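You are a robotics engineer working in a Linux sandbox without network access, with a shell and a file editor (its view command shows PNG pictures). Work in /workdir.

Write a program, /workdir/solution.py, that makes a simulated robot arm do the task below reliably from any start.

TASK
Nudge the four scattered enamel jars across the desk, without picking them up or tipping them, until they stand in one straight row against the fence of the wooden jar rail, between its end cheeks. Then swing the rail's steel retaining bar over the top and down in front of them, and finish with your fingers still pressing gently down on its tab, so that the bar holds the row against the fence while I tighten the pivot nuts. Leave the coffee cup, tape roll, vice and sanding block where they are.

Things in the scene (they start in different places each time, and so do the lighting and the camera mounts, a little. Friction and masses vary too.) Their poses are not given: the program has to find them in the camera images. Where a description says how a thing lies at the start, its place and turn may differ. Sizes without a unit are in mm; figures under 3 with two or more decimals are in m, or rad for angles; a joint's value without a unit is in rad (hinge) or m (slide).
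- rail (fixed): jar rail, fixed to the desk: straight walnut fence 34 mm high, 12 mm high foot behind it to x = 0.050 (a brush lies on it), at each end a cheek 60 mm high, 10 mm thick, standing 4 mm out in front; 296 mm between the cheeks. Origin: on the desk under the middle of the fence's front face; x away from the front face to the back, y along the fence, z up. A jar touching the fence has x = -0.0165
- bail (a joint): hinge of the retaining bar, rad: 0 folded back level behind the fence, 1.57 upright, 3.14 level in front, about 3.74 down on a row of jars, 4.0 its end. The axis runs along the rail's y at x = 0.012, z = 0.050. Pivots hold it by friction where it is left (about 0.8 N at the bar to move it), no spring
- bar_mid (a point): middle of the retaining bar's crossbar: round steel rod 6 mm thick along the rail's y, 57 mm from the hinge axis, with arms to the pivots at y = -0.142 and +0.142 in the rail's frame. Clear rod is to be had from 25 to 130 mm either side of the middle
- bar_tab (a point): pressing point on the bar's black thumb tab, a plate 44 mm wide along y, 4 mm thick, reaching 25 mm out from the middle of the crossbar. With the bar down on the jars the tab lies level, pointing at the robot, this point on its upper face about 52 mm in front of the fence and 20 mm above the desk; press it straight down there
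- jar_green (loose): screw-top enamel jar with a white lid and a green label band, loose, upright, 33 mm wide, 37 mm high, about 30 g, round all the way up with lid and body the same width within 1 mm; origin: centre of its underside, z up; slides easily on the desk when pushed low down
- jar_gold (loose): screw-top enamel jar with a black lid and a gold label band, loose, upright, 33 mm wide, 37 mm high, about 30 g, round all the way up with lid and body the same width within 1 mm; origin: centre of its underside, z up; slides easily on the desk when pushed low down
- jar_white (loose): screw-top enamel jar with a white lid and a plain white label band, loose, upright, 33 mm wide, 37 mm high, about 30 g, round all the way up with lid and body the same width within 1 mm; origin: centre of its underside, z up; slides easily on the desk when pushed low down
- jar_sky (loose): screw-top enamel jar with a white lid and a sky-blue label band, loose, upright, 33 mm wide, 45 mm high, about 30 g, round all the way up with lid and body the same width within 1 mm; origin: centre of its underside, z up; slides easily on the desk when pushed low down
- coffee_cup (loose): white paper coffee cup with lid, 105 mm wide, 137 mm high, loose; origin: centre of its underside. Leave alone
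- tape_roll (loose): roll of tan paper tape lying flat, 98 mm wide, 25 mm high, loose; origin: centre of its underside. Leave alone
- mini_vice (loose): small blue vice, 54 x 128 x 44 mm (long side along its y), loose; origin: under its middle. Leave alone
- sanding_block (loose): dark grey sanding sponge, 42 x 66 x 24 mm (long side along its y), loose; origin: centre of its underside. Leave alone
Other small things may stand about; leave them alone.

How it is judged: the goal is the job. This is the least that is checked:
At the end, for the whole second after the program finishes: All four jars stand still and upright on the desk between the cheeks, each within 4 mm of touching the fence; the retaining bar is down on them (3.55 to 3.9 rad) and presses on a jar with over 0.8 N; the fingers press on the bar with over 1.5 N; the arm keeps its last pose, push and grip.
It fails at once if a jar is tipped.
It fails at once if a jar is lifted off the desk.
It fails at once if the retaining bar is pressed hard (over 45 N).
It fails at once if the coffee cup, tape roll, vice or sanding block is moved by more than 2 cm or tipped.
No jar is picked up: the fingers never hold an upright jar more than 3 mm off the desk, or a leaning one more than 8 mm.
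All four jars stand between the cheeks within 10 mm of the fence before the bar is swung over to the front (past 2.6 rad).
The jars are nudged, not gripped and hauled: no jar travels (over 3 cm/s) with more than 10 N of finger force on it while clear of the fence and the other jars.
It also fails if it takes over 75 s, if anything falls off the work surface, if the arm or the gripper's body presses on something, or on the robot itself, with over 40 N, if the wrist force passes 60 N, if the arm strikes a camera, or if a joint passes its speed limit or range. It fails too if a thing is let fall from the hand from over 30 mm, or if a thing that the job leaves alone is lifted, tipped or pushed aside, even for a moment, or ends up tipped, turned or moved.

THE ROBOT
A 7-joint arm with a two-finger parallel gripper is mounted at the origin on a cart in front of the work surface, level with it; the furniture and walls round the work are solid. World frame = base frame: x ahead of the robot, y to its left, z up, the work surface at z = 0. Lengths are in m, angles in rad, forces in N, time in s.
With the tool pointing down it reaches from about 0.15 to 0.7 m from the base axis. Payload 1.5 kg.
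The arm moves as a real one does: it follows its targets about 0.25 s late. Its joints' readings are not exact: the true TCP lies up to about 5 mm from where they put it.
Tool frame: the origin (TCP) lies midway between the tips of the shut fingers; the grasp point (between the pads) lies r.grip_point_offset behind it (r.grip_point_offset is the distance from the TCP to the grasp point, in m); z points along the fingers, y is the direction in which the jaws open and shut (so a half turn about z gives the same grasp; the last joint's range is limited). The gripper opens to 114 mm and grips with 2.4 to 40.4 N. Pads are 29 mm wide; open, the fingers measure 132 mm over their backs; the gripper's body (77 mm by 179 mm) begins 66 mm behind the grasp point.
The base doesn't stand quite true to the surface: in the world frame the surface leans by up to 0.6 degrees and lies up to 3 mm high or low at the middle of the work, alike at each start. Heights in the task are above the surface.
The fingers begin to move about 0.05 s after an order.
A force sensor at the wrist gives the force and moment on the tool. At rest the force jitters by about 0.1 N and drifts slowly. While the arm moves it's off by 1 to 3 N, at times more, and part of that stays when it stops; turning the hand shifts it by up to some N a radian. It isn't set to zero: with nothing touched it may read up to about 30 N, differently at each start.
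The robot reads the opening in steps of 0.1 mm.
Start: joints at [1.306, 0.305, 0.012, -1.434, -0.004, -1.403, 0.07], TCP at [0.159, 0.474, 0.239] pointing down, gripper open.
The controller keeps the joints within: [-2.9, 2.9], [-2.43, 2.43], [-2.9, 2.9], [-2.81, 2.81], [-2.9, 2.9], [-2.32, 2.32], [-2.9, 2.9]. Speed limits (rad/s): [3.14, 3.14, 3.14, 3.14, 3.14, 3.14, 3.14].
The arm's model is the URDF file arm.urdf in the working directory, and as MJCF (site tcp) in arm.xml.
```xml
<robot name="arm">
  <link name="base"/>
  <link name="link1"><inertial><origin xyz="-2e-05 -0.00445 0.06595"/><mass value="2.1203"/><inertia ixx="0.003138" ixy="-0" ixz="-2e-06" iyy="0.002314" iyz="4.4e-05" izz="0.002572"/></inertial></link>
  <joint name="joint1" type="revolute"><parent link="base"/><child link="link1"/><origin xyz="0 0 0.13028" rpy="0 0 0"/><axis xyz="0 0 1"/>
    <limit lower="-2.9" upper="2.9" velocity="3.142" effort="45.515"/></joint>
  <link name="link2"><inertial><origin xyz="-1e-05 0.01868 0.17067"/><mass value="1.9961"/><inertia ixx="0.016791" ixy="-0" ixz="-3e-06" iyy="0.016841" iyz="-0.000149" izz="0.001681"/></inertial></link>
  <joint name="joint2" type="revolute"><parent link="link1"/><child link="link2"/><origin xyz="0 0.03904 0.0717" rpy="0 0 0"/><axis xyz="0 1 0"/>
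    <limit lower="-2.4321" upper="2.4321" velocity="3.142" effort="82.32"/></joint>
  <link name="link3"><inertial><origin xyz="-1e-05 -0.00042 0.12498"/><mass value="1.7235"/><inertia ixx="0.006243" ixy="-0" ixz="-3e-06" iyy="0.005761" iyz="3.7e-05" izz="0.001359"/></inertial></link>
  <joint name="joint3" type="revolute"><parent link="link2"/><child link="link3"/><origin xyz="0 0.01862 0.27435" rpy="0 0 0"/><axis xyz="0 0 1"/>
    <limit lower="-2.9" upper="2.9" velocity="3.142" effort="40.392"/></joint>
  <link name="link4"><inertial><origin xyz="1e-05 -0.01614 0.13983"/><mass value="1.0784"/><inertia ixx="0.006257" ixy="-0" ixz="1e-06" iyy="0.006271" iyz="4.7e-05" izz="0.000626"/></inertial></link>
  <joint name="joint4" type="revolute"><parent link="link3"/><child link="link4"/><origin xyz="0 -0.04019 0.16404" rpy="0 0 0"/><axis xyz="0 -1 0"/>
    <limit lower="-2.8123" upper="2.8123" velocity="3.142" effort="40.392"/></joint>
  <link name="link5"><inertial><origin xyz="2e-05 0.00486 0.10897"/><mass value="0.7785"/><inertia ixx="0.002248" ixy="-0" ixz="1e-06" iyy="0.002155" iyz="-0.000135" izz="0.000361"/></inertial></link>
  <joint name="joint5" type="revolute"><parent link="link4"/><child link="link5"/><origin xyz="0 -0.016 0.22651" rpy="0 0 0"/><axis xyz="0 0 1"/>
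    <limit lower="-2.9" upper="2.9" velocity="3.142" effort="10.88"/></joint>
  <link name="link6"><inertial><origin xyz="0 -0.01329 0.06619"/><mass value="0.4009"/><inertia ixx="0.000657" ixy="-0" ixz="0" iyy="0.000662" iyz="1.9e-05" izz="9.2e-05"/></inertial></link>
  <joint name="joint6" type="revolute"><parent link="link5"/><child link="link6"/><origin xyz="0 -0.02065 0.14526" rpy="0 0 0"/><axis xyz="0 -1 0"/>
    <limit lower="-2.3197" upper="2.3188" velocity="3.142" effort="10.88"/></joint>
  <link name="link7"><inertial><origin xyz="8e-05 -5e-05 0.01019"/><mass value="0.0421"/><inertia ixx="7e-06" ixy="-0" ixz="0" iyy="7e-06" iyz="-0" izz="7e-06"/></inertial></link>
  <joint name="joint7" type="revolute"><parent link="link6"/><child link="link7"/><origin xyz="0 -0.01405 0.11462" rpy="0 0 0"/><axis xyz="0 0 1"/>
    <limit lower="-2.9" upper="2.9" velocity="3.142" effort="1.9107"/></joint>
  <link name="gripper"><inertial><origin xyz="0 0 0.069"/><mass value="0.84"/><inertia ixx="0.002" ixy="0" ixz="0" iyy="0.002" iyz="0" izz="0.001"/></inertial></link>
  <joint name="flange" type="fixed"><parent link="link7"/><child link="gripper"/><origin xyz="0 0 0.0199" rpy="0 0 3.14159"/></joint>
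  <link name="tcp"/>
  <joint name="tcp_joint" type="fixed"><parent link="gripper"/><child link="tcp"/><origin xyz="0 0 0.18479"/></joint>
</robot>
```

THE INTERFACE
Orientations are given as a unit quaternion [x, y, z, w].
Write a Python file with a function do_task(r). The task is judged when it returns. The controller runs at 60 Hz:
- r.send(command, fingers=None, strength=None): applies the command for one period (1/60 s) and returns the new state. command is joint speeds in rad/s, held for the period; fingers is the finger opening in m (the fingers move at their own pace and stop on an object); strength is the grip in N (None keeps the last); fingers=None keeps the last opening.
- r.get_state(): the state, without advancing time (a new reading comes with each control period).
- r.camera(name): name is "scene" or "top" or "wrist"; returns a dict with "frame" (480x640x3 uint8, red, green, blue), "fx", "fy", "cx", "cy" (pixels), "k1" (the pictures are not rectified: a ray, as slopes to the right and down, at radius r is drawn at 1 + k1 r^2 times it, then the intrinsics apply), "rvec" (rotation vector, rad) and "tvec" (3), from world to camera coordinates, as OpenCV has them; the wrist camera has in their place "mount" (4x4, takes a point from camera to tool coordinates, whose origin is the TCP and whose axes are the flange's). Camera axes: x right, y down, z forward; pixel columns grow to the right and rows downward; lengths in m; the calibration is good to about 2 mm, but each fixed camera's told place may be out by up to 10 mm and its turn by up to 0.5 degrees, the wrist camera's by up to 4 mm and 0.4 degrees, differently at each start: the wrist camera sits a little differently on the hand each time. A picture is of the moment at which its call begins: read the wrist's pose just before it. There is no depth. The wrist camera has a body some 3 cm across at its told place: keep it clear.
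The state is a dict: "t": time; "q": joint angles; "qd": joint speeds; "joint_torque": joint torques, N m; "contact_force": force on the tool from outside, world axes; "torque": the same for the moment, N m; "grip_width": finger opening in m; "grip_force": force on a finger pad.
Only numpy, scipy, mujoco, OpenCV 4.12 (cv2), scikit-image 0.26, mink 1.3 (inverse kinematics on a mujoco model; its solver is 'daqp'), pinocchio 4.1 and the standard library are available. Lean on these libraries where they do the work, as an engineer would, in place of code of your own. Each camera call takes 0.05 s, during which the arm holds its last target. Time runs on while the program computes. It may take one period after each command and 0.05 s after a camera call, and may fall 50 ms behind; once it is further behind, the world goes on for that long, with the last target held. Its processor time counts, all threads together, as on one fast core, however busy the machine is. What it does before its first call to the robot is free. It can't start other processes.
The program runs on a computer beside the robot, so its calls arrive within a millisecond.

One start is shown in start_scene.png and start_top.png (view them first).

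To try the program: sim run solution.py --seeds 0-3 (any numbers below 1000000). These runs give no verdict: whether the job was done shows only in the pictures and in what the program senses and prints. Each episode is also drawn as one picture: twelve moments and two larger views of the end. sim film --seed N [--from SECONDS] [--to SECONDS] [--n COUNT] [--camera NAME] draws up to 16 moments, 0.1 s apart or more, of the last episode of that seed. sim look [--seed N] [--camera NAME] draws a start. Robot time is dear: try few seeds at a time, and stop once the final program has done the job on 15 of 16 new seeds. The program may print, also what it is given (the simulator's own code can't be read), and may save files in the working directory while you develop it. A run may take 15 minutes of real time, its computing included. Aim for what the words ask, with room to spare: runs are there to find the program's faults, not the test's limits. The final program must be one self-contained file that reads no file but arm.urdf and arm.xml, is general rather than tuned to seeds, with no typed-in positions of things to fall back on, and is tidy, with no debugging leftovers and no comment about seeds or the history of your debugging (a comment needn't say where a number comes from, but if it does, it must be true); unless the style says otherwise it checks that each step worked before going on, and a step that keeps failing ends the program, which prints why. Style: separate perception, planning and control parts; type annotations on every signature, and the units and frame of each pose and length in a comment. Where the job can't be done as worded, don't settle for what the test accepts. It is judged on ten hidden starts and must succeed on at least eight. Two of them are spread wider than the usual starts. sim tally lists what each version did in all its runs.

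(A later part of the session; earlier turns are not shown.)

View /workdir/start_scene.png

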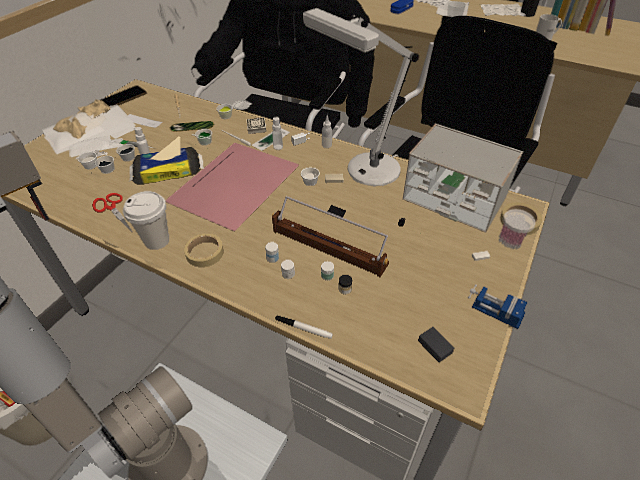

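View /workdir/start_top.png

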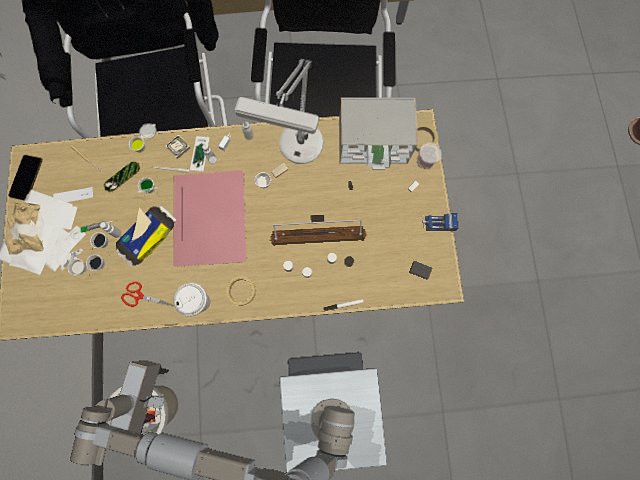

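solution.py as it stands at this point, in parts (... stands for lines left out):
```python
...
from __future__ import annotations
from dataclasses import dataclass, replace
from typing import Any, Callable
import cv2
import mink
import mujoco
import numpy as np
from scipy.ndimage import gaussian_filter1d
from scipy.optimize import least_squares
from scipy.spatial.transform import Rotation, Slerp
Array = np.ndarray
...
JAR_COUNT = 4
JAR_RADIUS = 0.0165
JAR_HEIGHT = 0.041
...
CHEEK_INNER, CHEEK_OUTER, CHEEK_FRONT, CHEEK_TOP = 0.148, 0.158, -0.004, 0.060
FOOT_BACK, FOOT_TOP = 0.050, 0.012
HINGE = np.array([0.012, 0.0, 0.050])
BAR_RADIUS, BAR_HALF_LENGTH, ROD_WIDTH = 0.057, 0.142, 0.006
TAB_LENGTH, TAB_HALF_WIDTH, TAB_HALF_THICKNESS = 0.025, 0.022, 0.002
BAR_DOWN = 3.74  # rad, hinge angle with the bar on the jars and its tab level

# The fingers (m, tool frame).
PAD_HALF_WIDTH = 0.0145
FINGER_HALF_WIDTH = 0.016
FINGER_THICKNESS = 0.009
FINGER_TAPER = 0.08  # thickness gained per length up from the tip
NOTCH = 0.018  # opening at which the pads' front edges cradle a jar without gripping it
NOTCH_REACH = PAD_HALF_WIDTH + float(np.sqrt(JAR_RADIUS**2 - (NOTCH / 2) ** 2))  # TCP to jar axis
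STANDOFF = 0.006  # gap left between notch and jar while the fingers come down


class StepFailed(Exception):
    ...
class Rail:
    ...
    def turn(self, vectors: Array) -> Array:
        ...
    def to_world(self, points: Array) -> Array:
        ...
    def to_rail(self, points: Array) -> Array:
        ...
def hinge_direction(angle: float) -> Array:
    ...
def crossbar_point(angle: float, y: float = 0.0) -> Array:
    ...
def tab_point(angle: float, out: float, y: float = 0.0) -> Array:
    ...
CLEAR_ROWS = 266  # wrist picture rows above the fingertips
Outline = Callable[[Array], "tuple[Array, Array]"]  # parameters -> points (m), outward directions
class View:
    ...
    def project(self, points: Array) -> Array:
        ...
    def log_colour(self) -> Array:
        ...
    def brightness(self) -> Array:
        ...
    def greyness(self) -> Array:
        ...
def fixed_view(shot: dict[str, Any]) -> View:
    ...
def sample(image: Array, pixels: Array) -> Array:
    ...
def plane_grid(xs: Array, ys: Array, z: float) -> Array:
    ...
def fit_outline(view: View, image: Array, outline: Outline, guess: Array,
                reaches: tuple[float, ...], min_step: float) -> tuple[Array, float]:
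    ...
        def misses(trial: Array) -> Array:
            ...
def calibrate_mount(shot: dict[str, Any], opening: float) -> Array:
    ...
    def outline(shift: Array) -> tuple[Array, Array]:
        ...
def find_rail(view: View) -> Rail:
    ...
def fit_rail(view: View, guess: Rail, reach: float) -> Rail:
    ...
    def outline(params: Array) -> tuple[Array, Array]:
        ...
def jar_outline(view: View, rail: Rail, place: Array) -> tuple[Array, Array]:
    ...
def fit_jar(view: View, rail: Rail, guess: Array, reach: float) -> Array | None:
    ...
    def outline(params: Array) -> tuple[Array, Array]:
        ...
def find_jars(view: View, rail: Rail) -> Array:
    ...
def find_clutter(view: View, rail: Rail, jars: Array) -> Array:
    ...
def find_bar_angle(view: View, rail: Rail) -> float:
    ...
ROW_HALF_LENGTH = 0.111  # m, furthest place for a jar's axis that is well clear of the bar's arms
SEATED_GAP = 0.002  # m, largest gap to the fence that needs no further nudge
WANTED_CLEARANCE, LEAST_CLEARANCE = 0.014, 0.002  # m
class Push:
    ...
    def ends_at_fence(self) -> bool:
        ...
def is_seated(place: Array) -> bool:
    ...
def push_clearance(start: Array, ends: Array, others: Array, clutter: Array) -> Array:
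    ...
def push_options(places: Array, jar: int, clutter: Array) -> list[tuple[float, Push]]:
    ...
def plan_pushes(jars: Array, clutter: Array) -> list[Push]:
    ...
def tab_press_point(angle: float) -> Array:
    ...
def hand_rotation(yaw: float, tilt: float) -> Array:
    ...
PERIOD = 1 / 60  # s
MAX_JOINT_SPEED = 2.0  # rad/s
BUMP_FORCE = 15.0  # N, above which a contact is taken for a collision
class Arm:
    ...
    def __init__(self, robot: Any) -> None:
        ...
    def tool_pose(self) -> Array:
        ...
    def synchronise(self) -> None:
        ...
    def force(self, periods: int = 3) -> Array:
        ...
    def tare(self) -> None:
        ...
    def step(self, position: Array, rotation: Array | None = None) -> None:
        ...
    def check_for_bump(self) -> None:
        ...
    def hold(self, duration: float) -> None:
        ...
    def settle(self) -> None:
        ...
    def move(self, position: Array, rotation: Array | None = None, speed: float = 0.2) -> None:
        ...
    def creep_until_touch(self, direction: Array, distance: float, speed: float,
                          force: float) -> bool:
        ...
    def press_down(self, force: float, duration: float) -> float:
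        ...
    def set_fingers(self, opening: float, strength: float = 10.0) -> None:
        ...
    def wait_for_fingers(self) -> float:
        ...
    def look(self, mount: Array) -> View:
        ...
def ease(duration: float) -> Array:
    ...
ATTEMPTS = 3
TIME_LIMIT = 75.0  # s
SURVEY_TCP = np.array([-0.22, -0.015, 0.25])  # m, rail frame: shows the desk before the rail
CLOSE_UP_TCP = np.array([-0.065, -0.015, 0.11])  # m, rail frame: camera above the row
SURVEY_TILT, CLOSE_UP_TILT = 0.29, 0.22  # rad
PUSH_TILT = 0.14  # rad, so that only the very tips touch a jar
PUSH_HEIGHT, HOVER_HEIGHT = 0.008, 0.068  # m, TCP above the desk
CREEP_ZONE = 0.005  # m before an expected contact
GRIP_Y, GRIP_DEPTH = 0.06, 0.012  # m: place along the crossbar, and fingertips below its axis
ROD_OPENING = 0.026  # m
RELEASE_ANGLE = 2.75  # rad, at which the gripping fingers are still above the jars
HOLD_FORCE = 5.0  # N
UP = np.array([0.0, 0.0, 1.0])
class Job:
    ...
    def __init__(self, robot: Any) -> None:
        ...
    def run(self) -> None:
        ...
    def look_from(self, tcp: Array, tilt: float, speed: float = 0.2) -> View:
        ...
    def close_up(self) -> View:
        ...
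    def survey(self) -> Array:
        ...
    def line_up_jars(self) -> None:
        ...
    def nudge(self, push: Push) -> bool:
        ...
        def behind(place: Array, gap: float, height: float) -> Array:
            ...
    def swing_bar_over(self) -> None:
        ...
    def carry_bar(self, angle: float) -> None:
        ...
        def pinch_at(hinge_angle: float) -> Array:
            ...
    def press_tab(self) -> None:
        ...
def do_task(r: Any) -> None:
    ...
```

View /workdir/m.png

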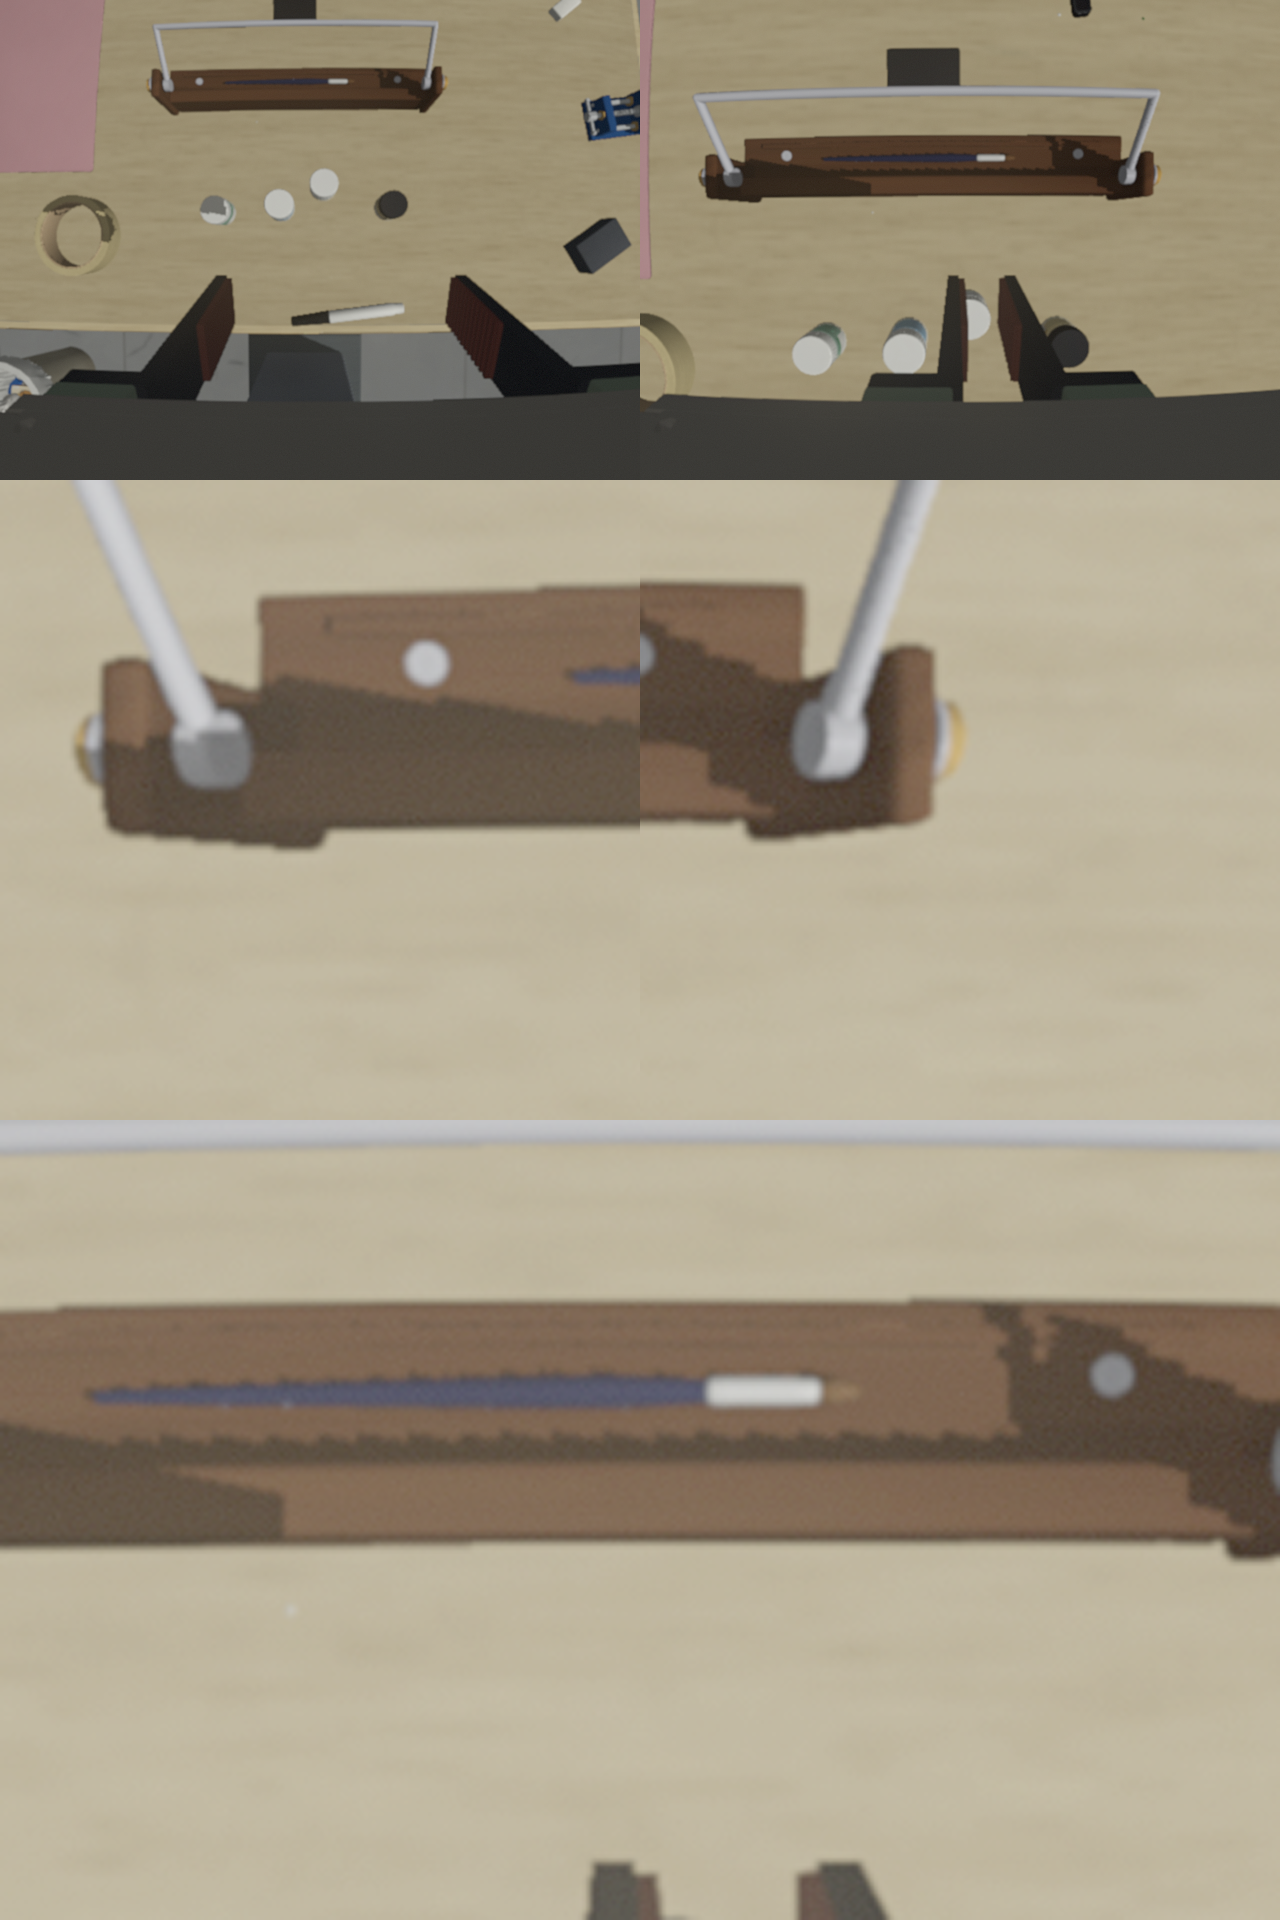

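```bash
cd /workdir; for s in $(seq 30 41); do sim look --seed $s --camera wrist; done | tail -1; cat > off2.py <<'E'
import pickle,numpy as np,cv2,solution as S
from scipy.ndimage import gaussian_filter1d as gf
np.set_printoptions(precision=2,suppress=True,linewidth=160)
d1=pickle.load(open('data/p1.pkl','rb'));c=d1['a_wrist'];M=np.array(c['mount'])
def back(u,v,axis,val):
    p=np.array([(u-c['cx'])/c['fx'],(v-c['cy'])/c['fy']]); q=p.copy()
    for _ in range(10): q=p/(1+c['k1']*q@q)
    w=M[:3,:3]@np.r_[q,1];o=M[:3,3];return (o+w*(val-o[axis])/w[axis])*1000
def cross(pr):
    x=np.arange(0,len(pr)-1,.05);g=gf(np.interp(x,np.arange(len(pr)),pr),15,order=1);return x[np.abs(g).argmax()]
def meas(im,uL,uR):
    g=im[...,1].astype(float);out=[]
    for u,s in((uL,-1),(uR,1)):
        win=g[268:296,u-14:u+15]<45; r=np.where(win.sum(1)>=5)[0][0]; uc=int(round(u-14+np.where(win[r+1])[0].mean()))
        v=268+cross(g[268:268+r+4,uc-1:uc+2].mean(1))
        vs=np.arange(int(v)+3,int(v)+30); us=[]
        for vv in vs:
            k=uc if not us else int(us[-1])
            a=k-9 if s<0 else k-2; us.append(a+cross(g[vv,a:a+12]))
        k=np.polyfit(vs-v,us,1); out.append((k[1],v,k[0]))
    return out
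for n,uL,uR in(('start_wrist',224,460),('c_wrist',315,372),('b_wrist',330,358)):
    m=meas(d1[n]['frame'],uL,uR);print(n,d1[n]['w'],np.array(m).ravel(),[back(a,b,2,0) for a,b,_ in m])
A=[]
for i in range(26,38):
    m=meas(cv2.imread(f'pics/look_{i}.png'),222,458);P=[back(a,b,2,0) for a,b,_ in m];print(np.array(m).ravel(),P,P[1][1]-P[0][1]);A.append(np.array(m))
m=np.mean(A,0);P=[back(a,b,2,0) for a,b,_ in m];print(P)
for (u,v,k),p in zip(m,P): print(back(u+25*k,v+25,0,p[0]/1000))
im=d1['start_wrist']['frame'][...,::-1]
cv2.imwrite('m.png',cv2.resize(np.hstack([im[265:325,185:250],im[265:325,435:500]]),None,fx=10,fy=10,interpolation=cv2.INTER_CUBIC))
E
python off2.py
```

View /workdir/m.png

```text
picture: /workdir/pics/look_37.png
start_wrist 0.114195 [218.22 279.    -0.74 464.55 277.65   1.29] [array([  8.98, -66.08,   0.  ]), array([ 9.74, 65.77,  0.  ])]
c_wrist 0.02001 [307.83 279.2   -0.11 369.98 269.95   2.13] [array([  9.04, -18.29,   0.  ]), array([14.32, 14.46,  0.  ])]
b_wrist 0.00046 [326.31 278.6   -0.03 359.09 278.25   0.4 ] [array([ 9.4 , -8.49,  0.  ]), array([ 9.59,  8.9 , -0.  ])]
[217.86 276.25  -0.75 460.11 275.7    1.27] [array([ 10.56, -66.13,   0.  ]), array([10.89, 63.18,  0.  ])] 129.30851432667532
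[221.91 270.15  -0.78 469.46 270.75   1.31] [array([ 14.06, -63.67,   0.  ]), array([13.71, 67.92,  0.  ])] 131.5965747738722
[214.74 274.15  -0.81 462.53 274.75   1.32] [array([ 11.76, -67.7 ,   0.  ]), array([11.43, 64.43,  0.  ])] 132.132622648901
[214.32 269.35  -0.83 466.21 269.35   1.29] [array([ 14.5 , -67.69,  -0.  ]), array([14.52, 66.03,  0.  ])] 133.71454223912664
[214.51 278.05  -0.79 460.56 277.7    1.09] [array([  9.52, -68.03,   0.  ]), array([ 9.73, 63.58,  0.  ])] 131.60962236802163
[219.26 277.1   -0.74 461.25 275.75   1.25] [array([ 10.08, -65.42,   0.  ]), array([10.85, 63.81,  0.  ])] 129.22499478029852
[219.89 272.15  -0.76 463.26 270.75   1.33] [array([ 12.92, -64.84,   0.  ]), array([13.73, 64.52,  0.  ])] 129.36431553804147
[216.07 274.1   -0.79 459.6  273.75   1.15] [array([ 11.79, -66.99,   0.  ]), array([12.01, 62.75,  0.  ])] 129.73715952953708
Traceback (most recent call last):
  File "/workdir/off2.py", line 26, in <module>
    m=meas(cv2.imread(f'pics/look_{i}.png'),222,458);P=[back(a,b,2,0) for a,b,_ in m];print(np.array(m).ravel(),P,P[1][1]-P[0][1]);A.append(np.array(m))
  File "/workdir/off2.py", line 14, in meas
    win=g[268:296,u-14:u+15]<45; r=np.where(win.sum(1)>=5)[0][0]; uc=int(round(u-14+np.where(win[r+1])[0].mean()))
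                                   ~~~~~~~~~~~~~~~~~~~~~~~~~~^^^
IndexError: index 0 is out of bounds for axis 0 with size 0
```

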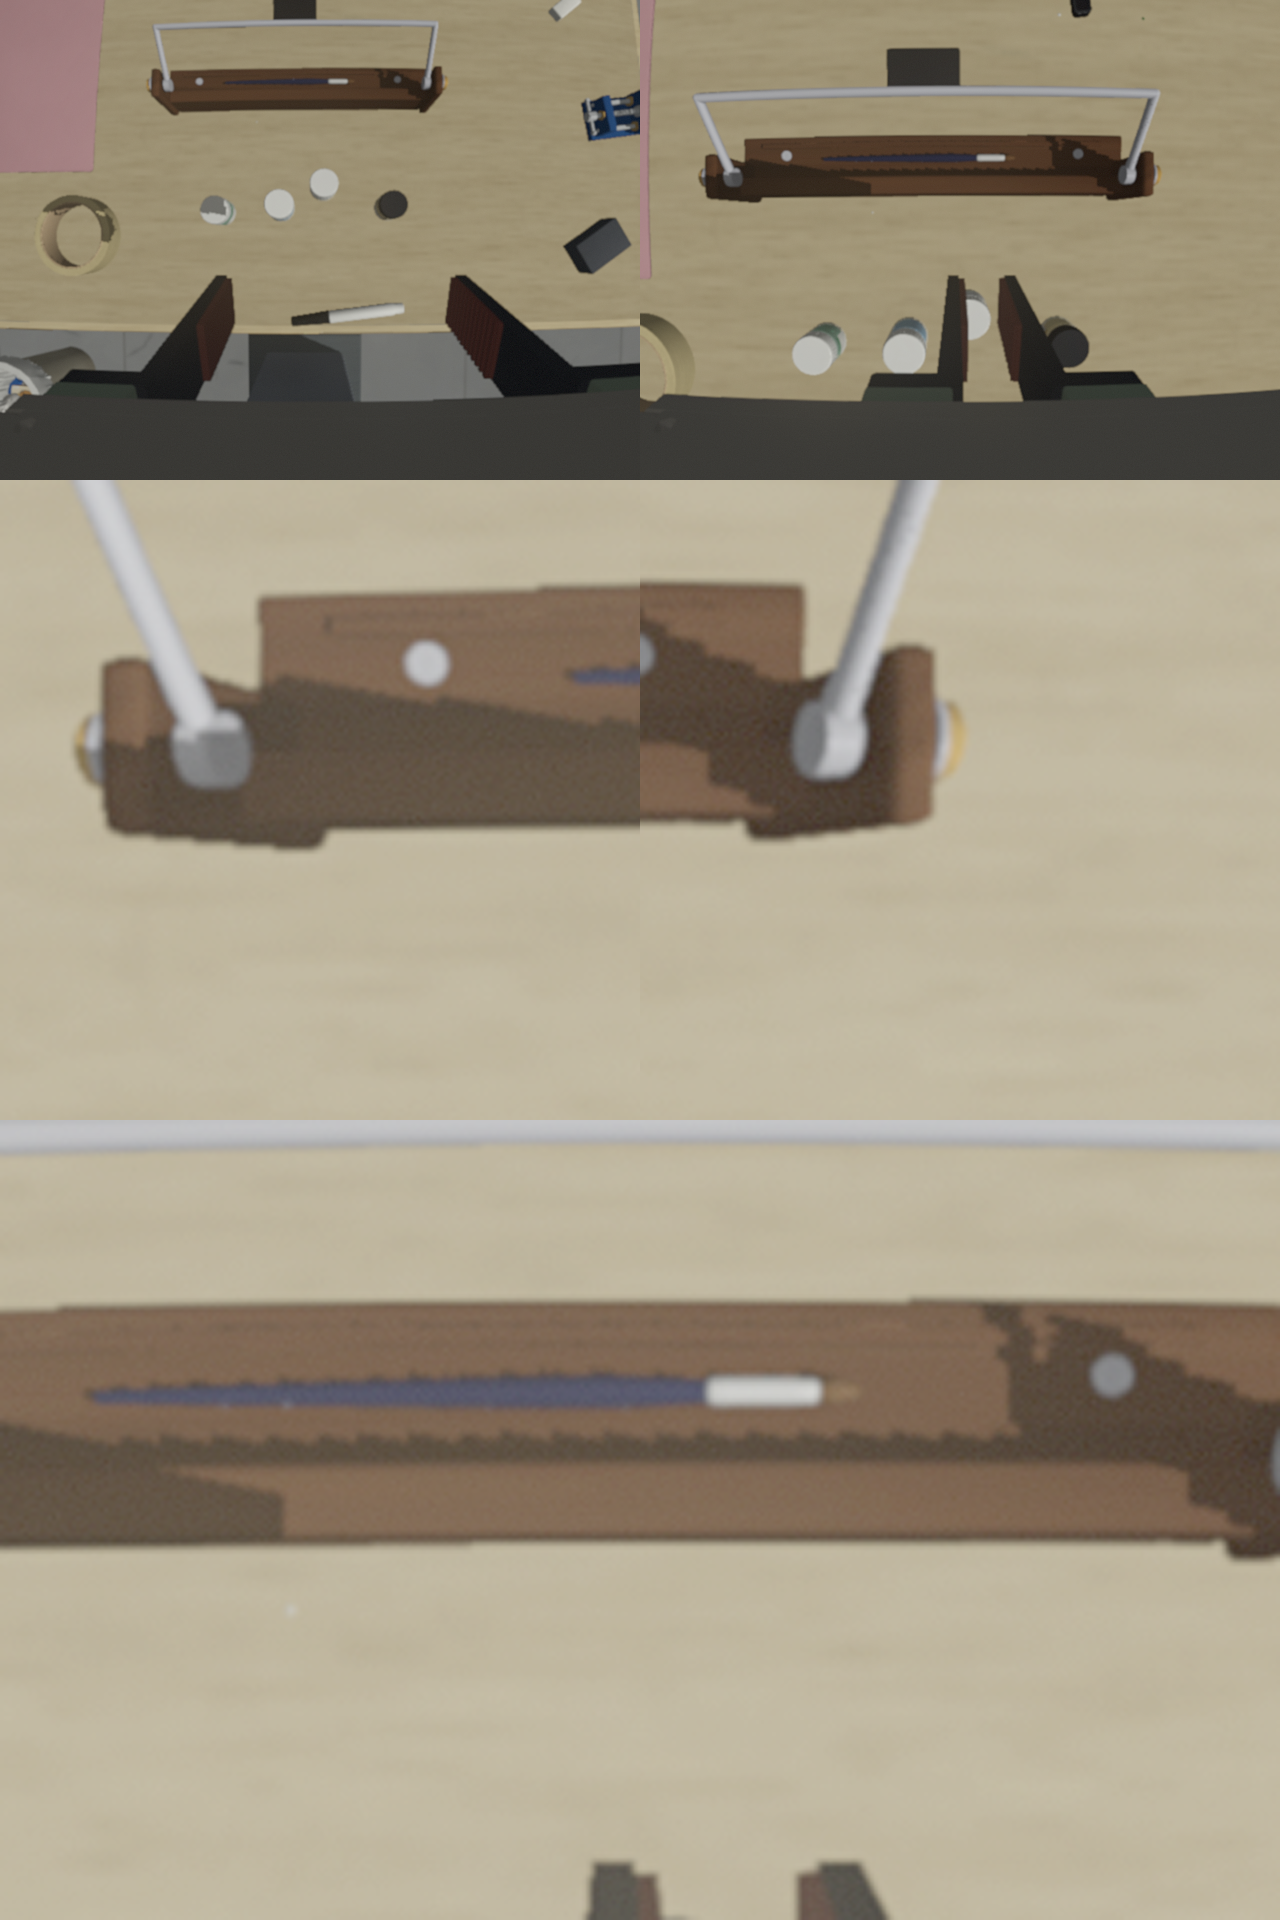

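```bash
cd /workdir; rm m.png; sed -i 's/FINGER_HALF_WIDTH = 0.016/FINGER_HALF_WIDTH = 0.012/; s/FINGER_THICKNESS = 0.009/FINGER_THICKNESS = 0.0084/' solution.py
cat > off3.py <<'E'
import pickle,numpy as np,cv2,solution as S
np.set_printoptions(precision=2,suppress=True,linewidth=160)
d1=pickle.load(open('data/p1.pkl','rb'));c=d1['a_wrist']
ims=[cv2.imread(f'pics/look_{i}.png') for i in range(26,38)]
cv2.imwrite('m.png',np.vstack([np.hstack([cv2.resize(i[240:360,160:540],None,fx=1.4,fy=1.4) for i in ims[k:k+3]]) for k in range(0,12,3)]))
of=S.fit_outline;R=[]
def fo(*a):
    r=of(*a);R.append(np.r_[r[0]*1000,r[1]]);return r
S.fit_outline=fo
for tp in(.04,.06,.08,.1,.12):
    S.FINGER_TAPER=tp;R.clear()
    for im in ims:
        try:S.calibrate_mount(dict(c,frame=im[...,::-1].copy()),.1142)
        except S.StepFailed:pass
    print(tp,np.mean(R,0),np.std(R,0))
    if tp==.08:print(np.array(R))
E
python off3.py
```

View /workdir/m.png

```text
0.04 [-0.16  0.64 -0.01  1.  ] [1.87 1.43 1.9  0.  ]
0.06 [-0.36  0.23  0.5   0.95] [2.24 1.24 3.39 0.13]
0.08 [-0.08  0.23 -0.19  0.93] [2.24 1.2  3.3  0.12]
[[ 2.42  0.58 -2.84  0.93]
 [-1.67 -2.07 -0.4   0.96]
 [ 0.12  1.51  0.59  1.  ]
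 [-3.16  0.87 -2.72  1.  ]
 [ 2.49  2.06 -0.44  1.  ]
 [ 2.72 -0.23 -2.75  0.93]
 [-0.15 -0.96 -2.77  0.96]
 [ 1.34  1.71 -3.07  0.96]
 [ 1.97  0.05  1.17  1.  ]
 [-1.12 -1.15 -0.44  0.96]
 [-4.26 -0.34  9.14  0.54]
 [-1.71  0.73  2.29  0.96]]
0.1 [ 0.18  0.18 -0.8   0.88] [2.25 1.2  3.37 0.12]
0.12 [ 0.47  0.12 -1.42  0.82] [2.21 1.2  3.36 0.1 ]
```

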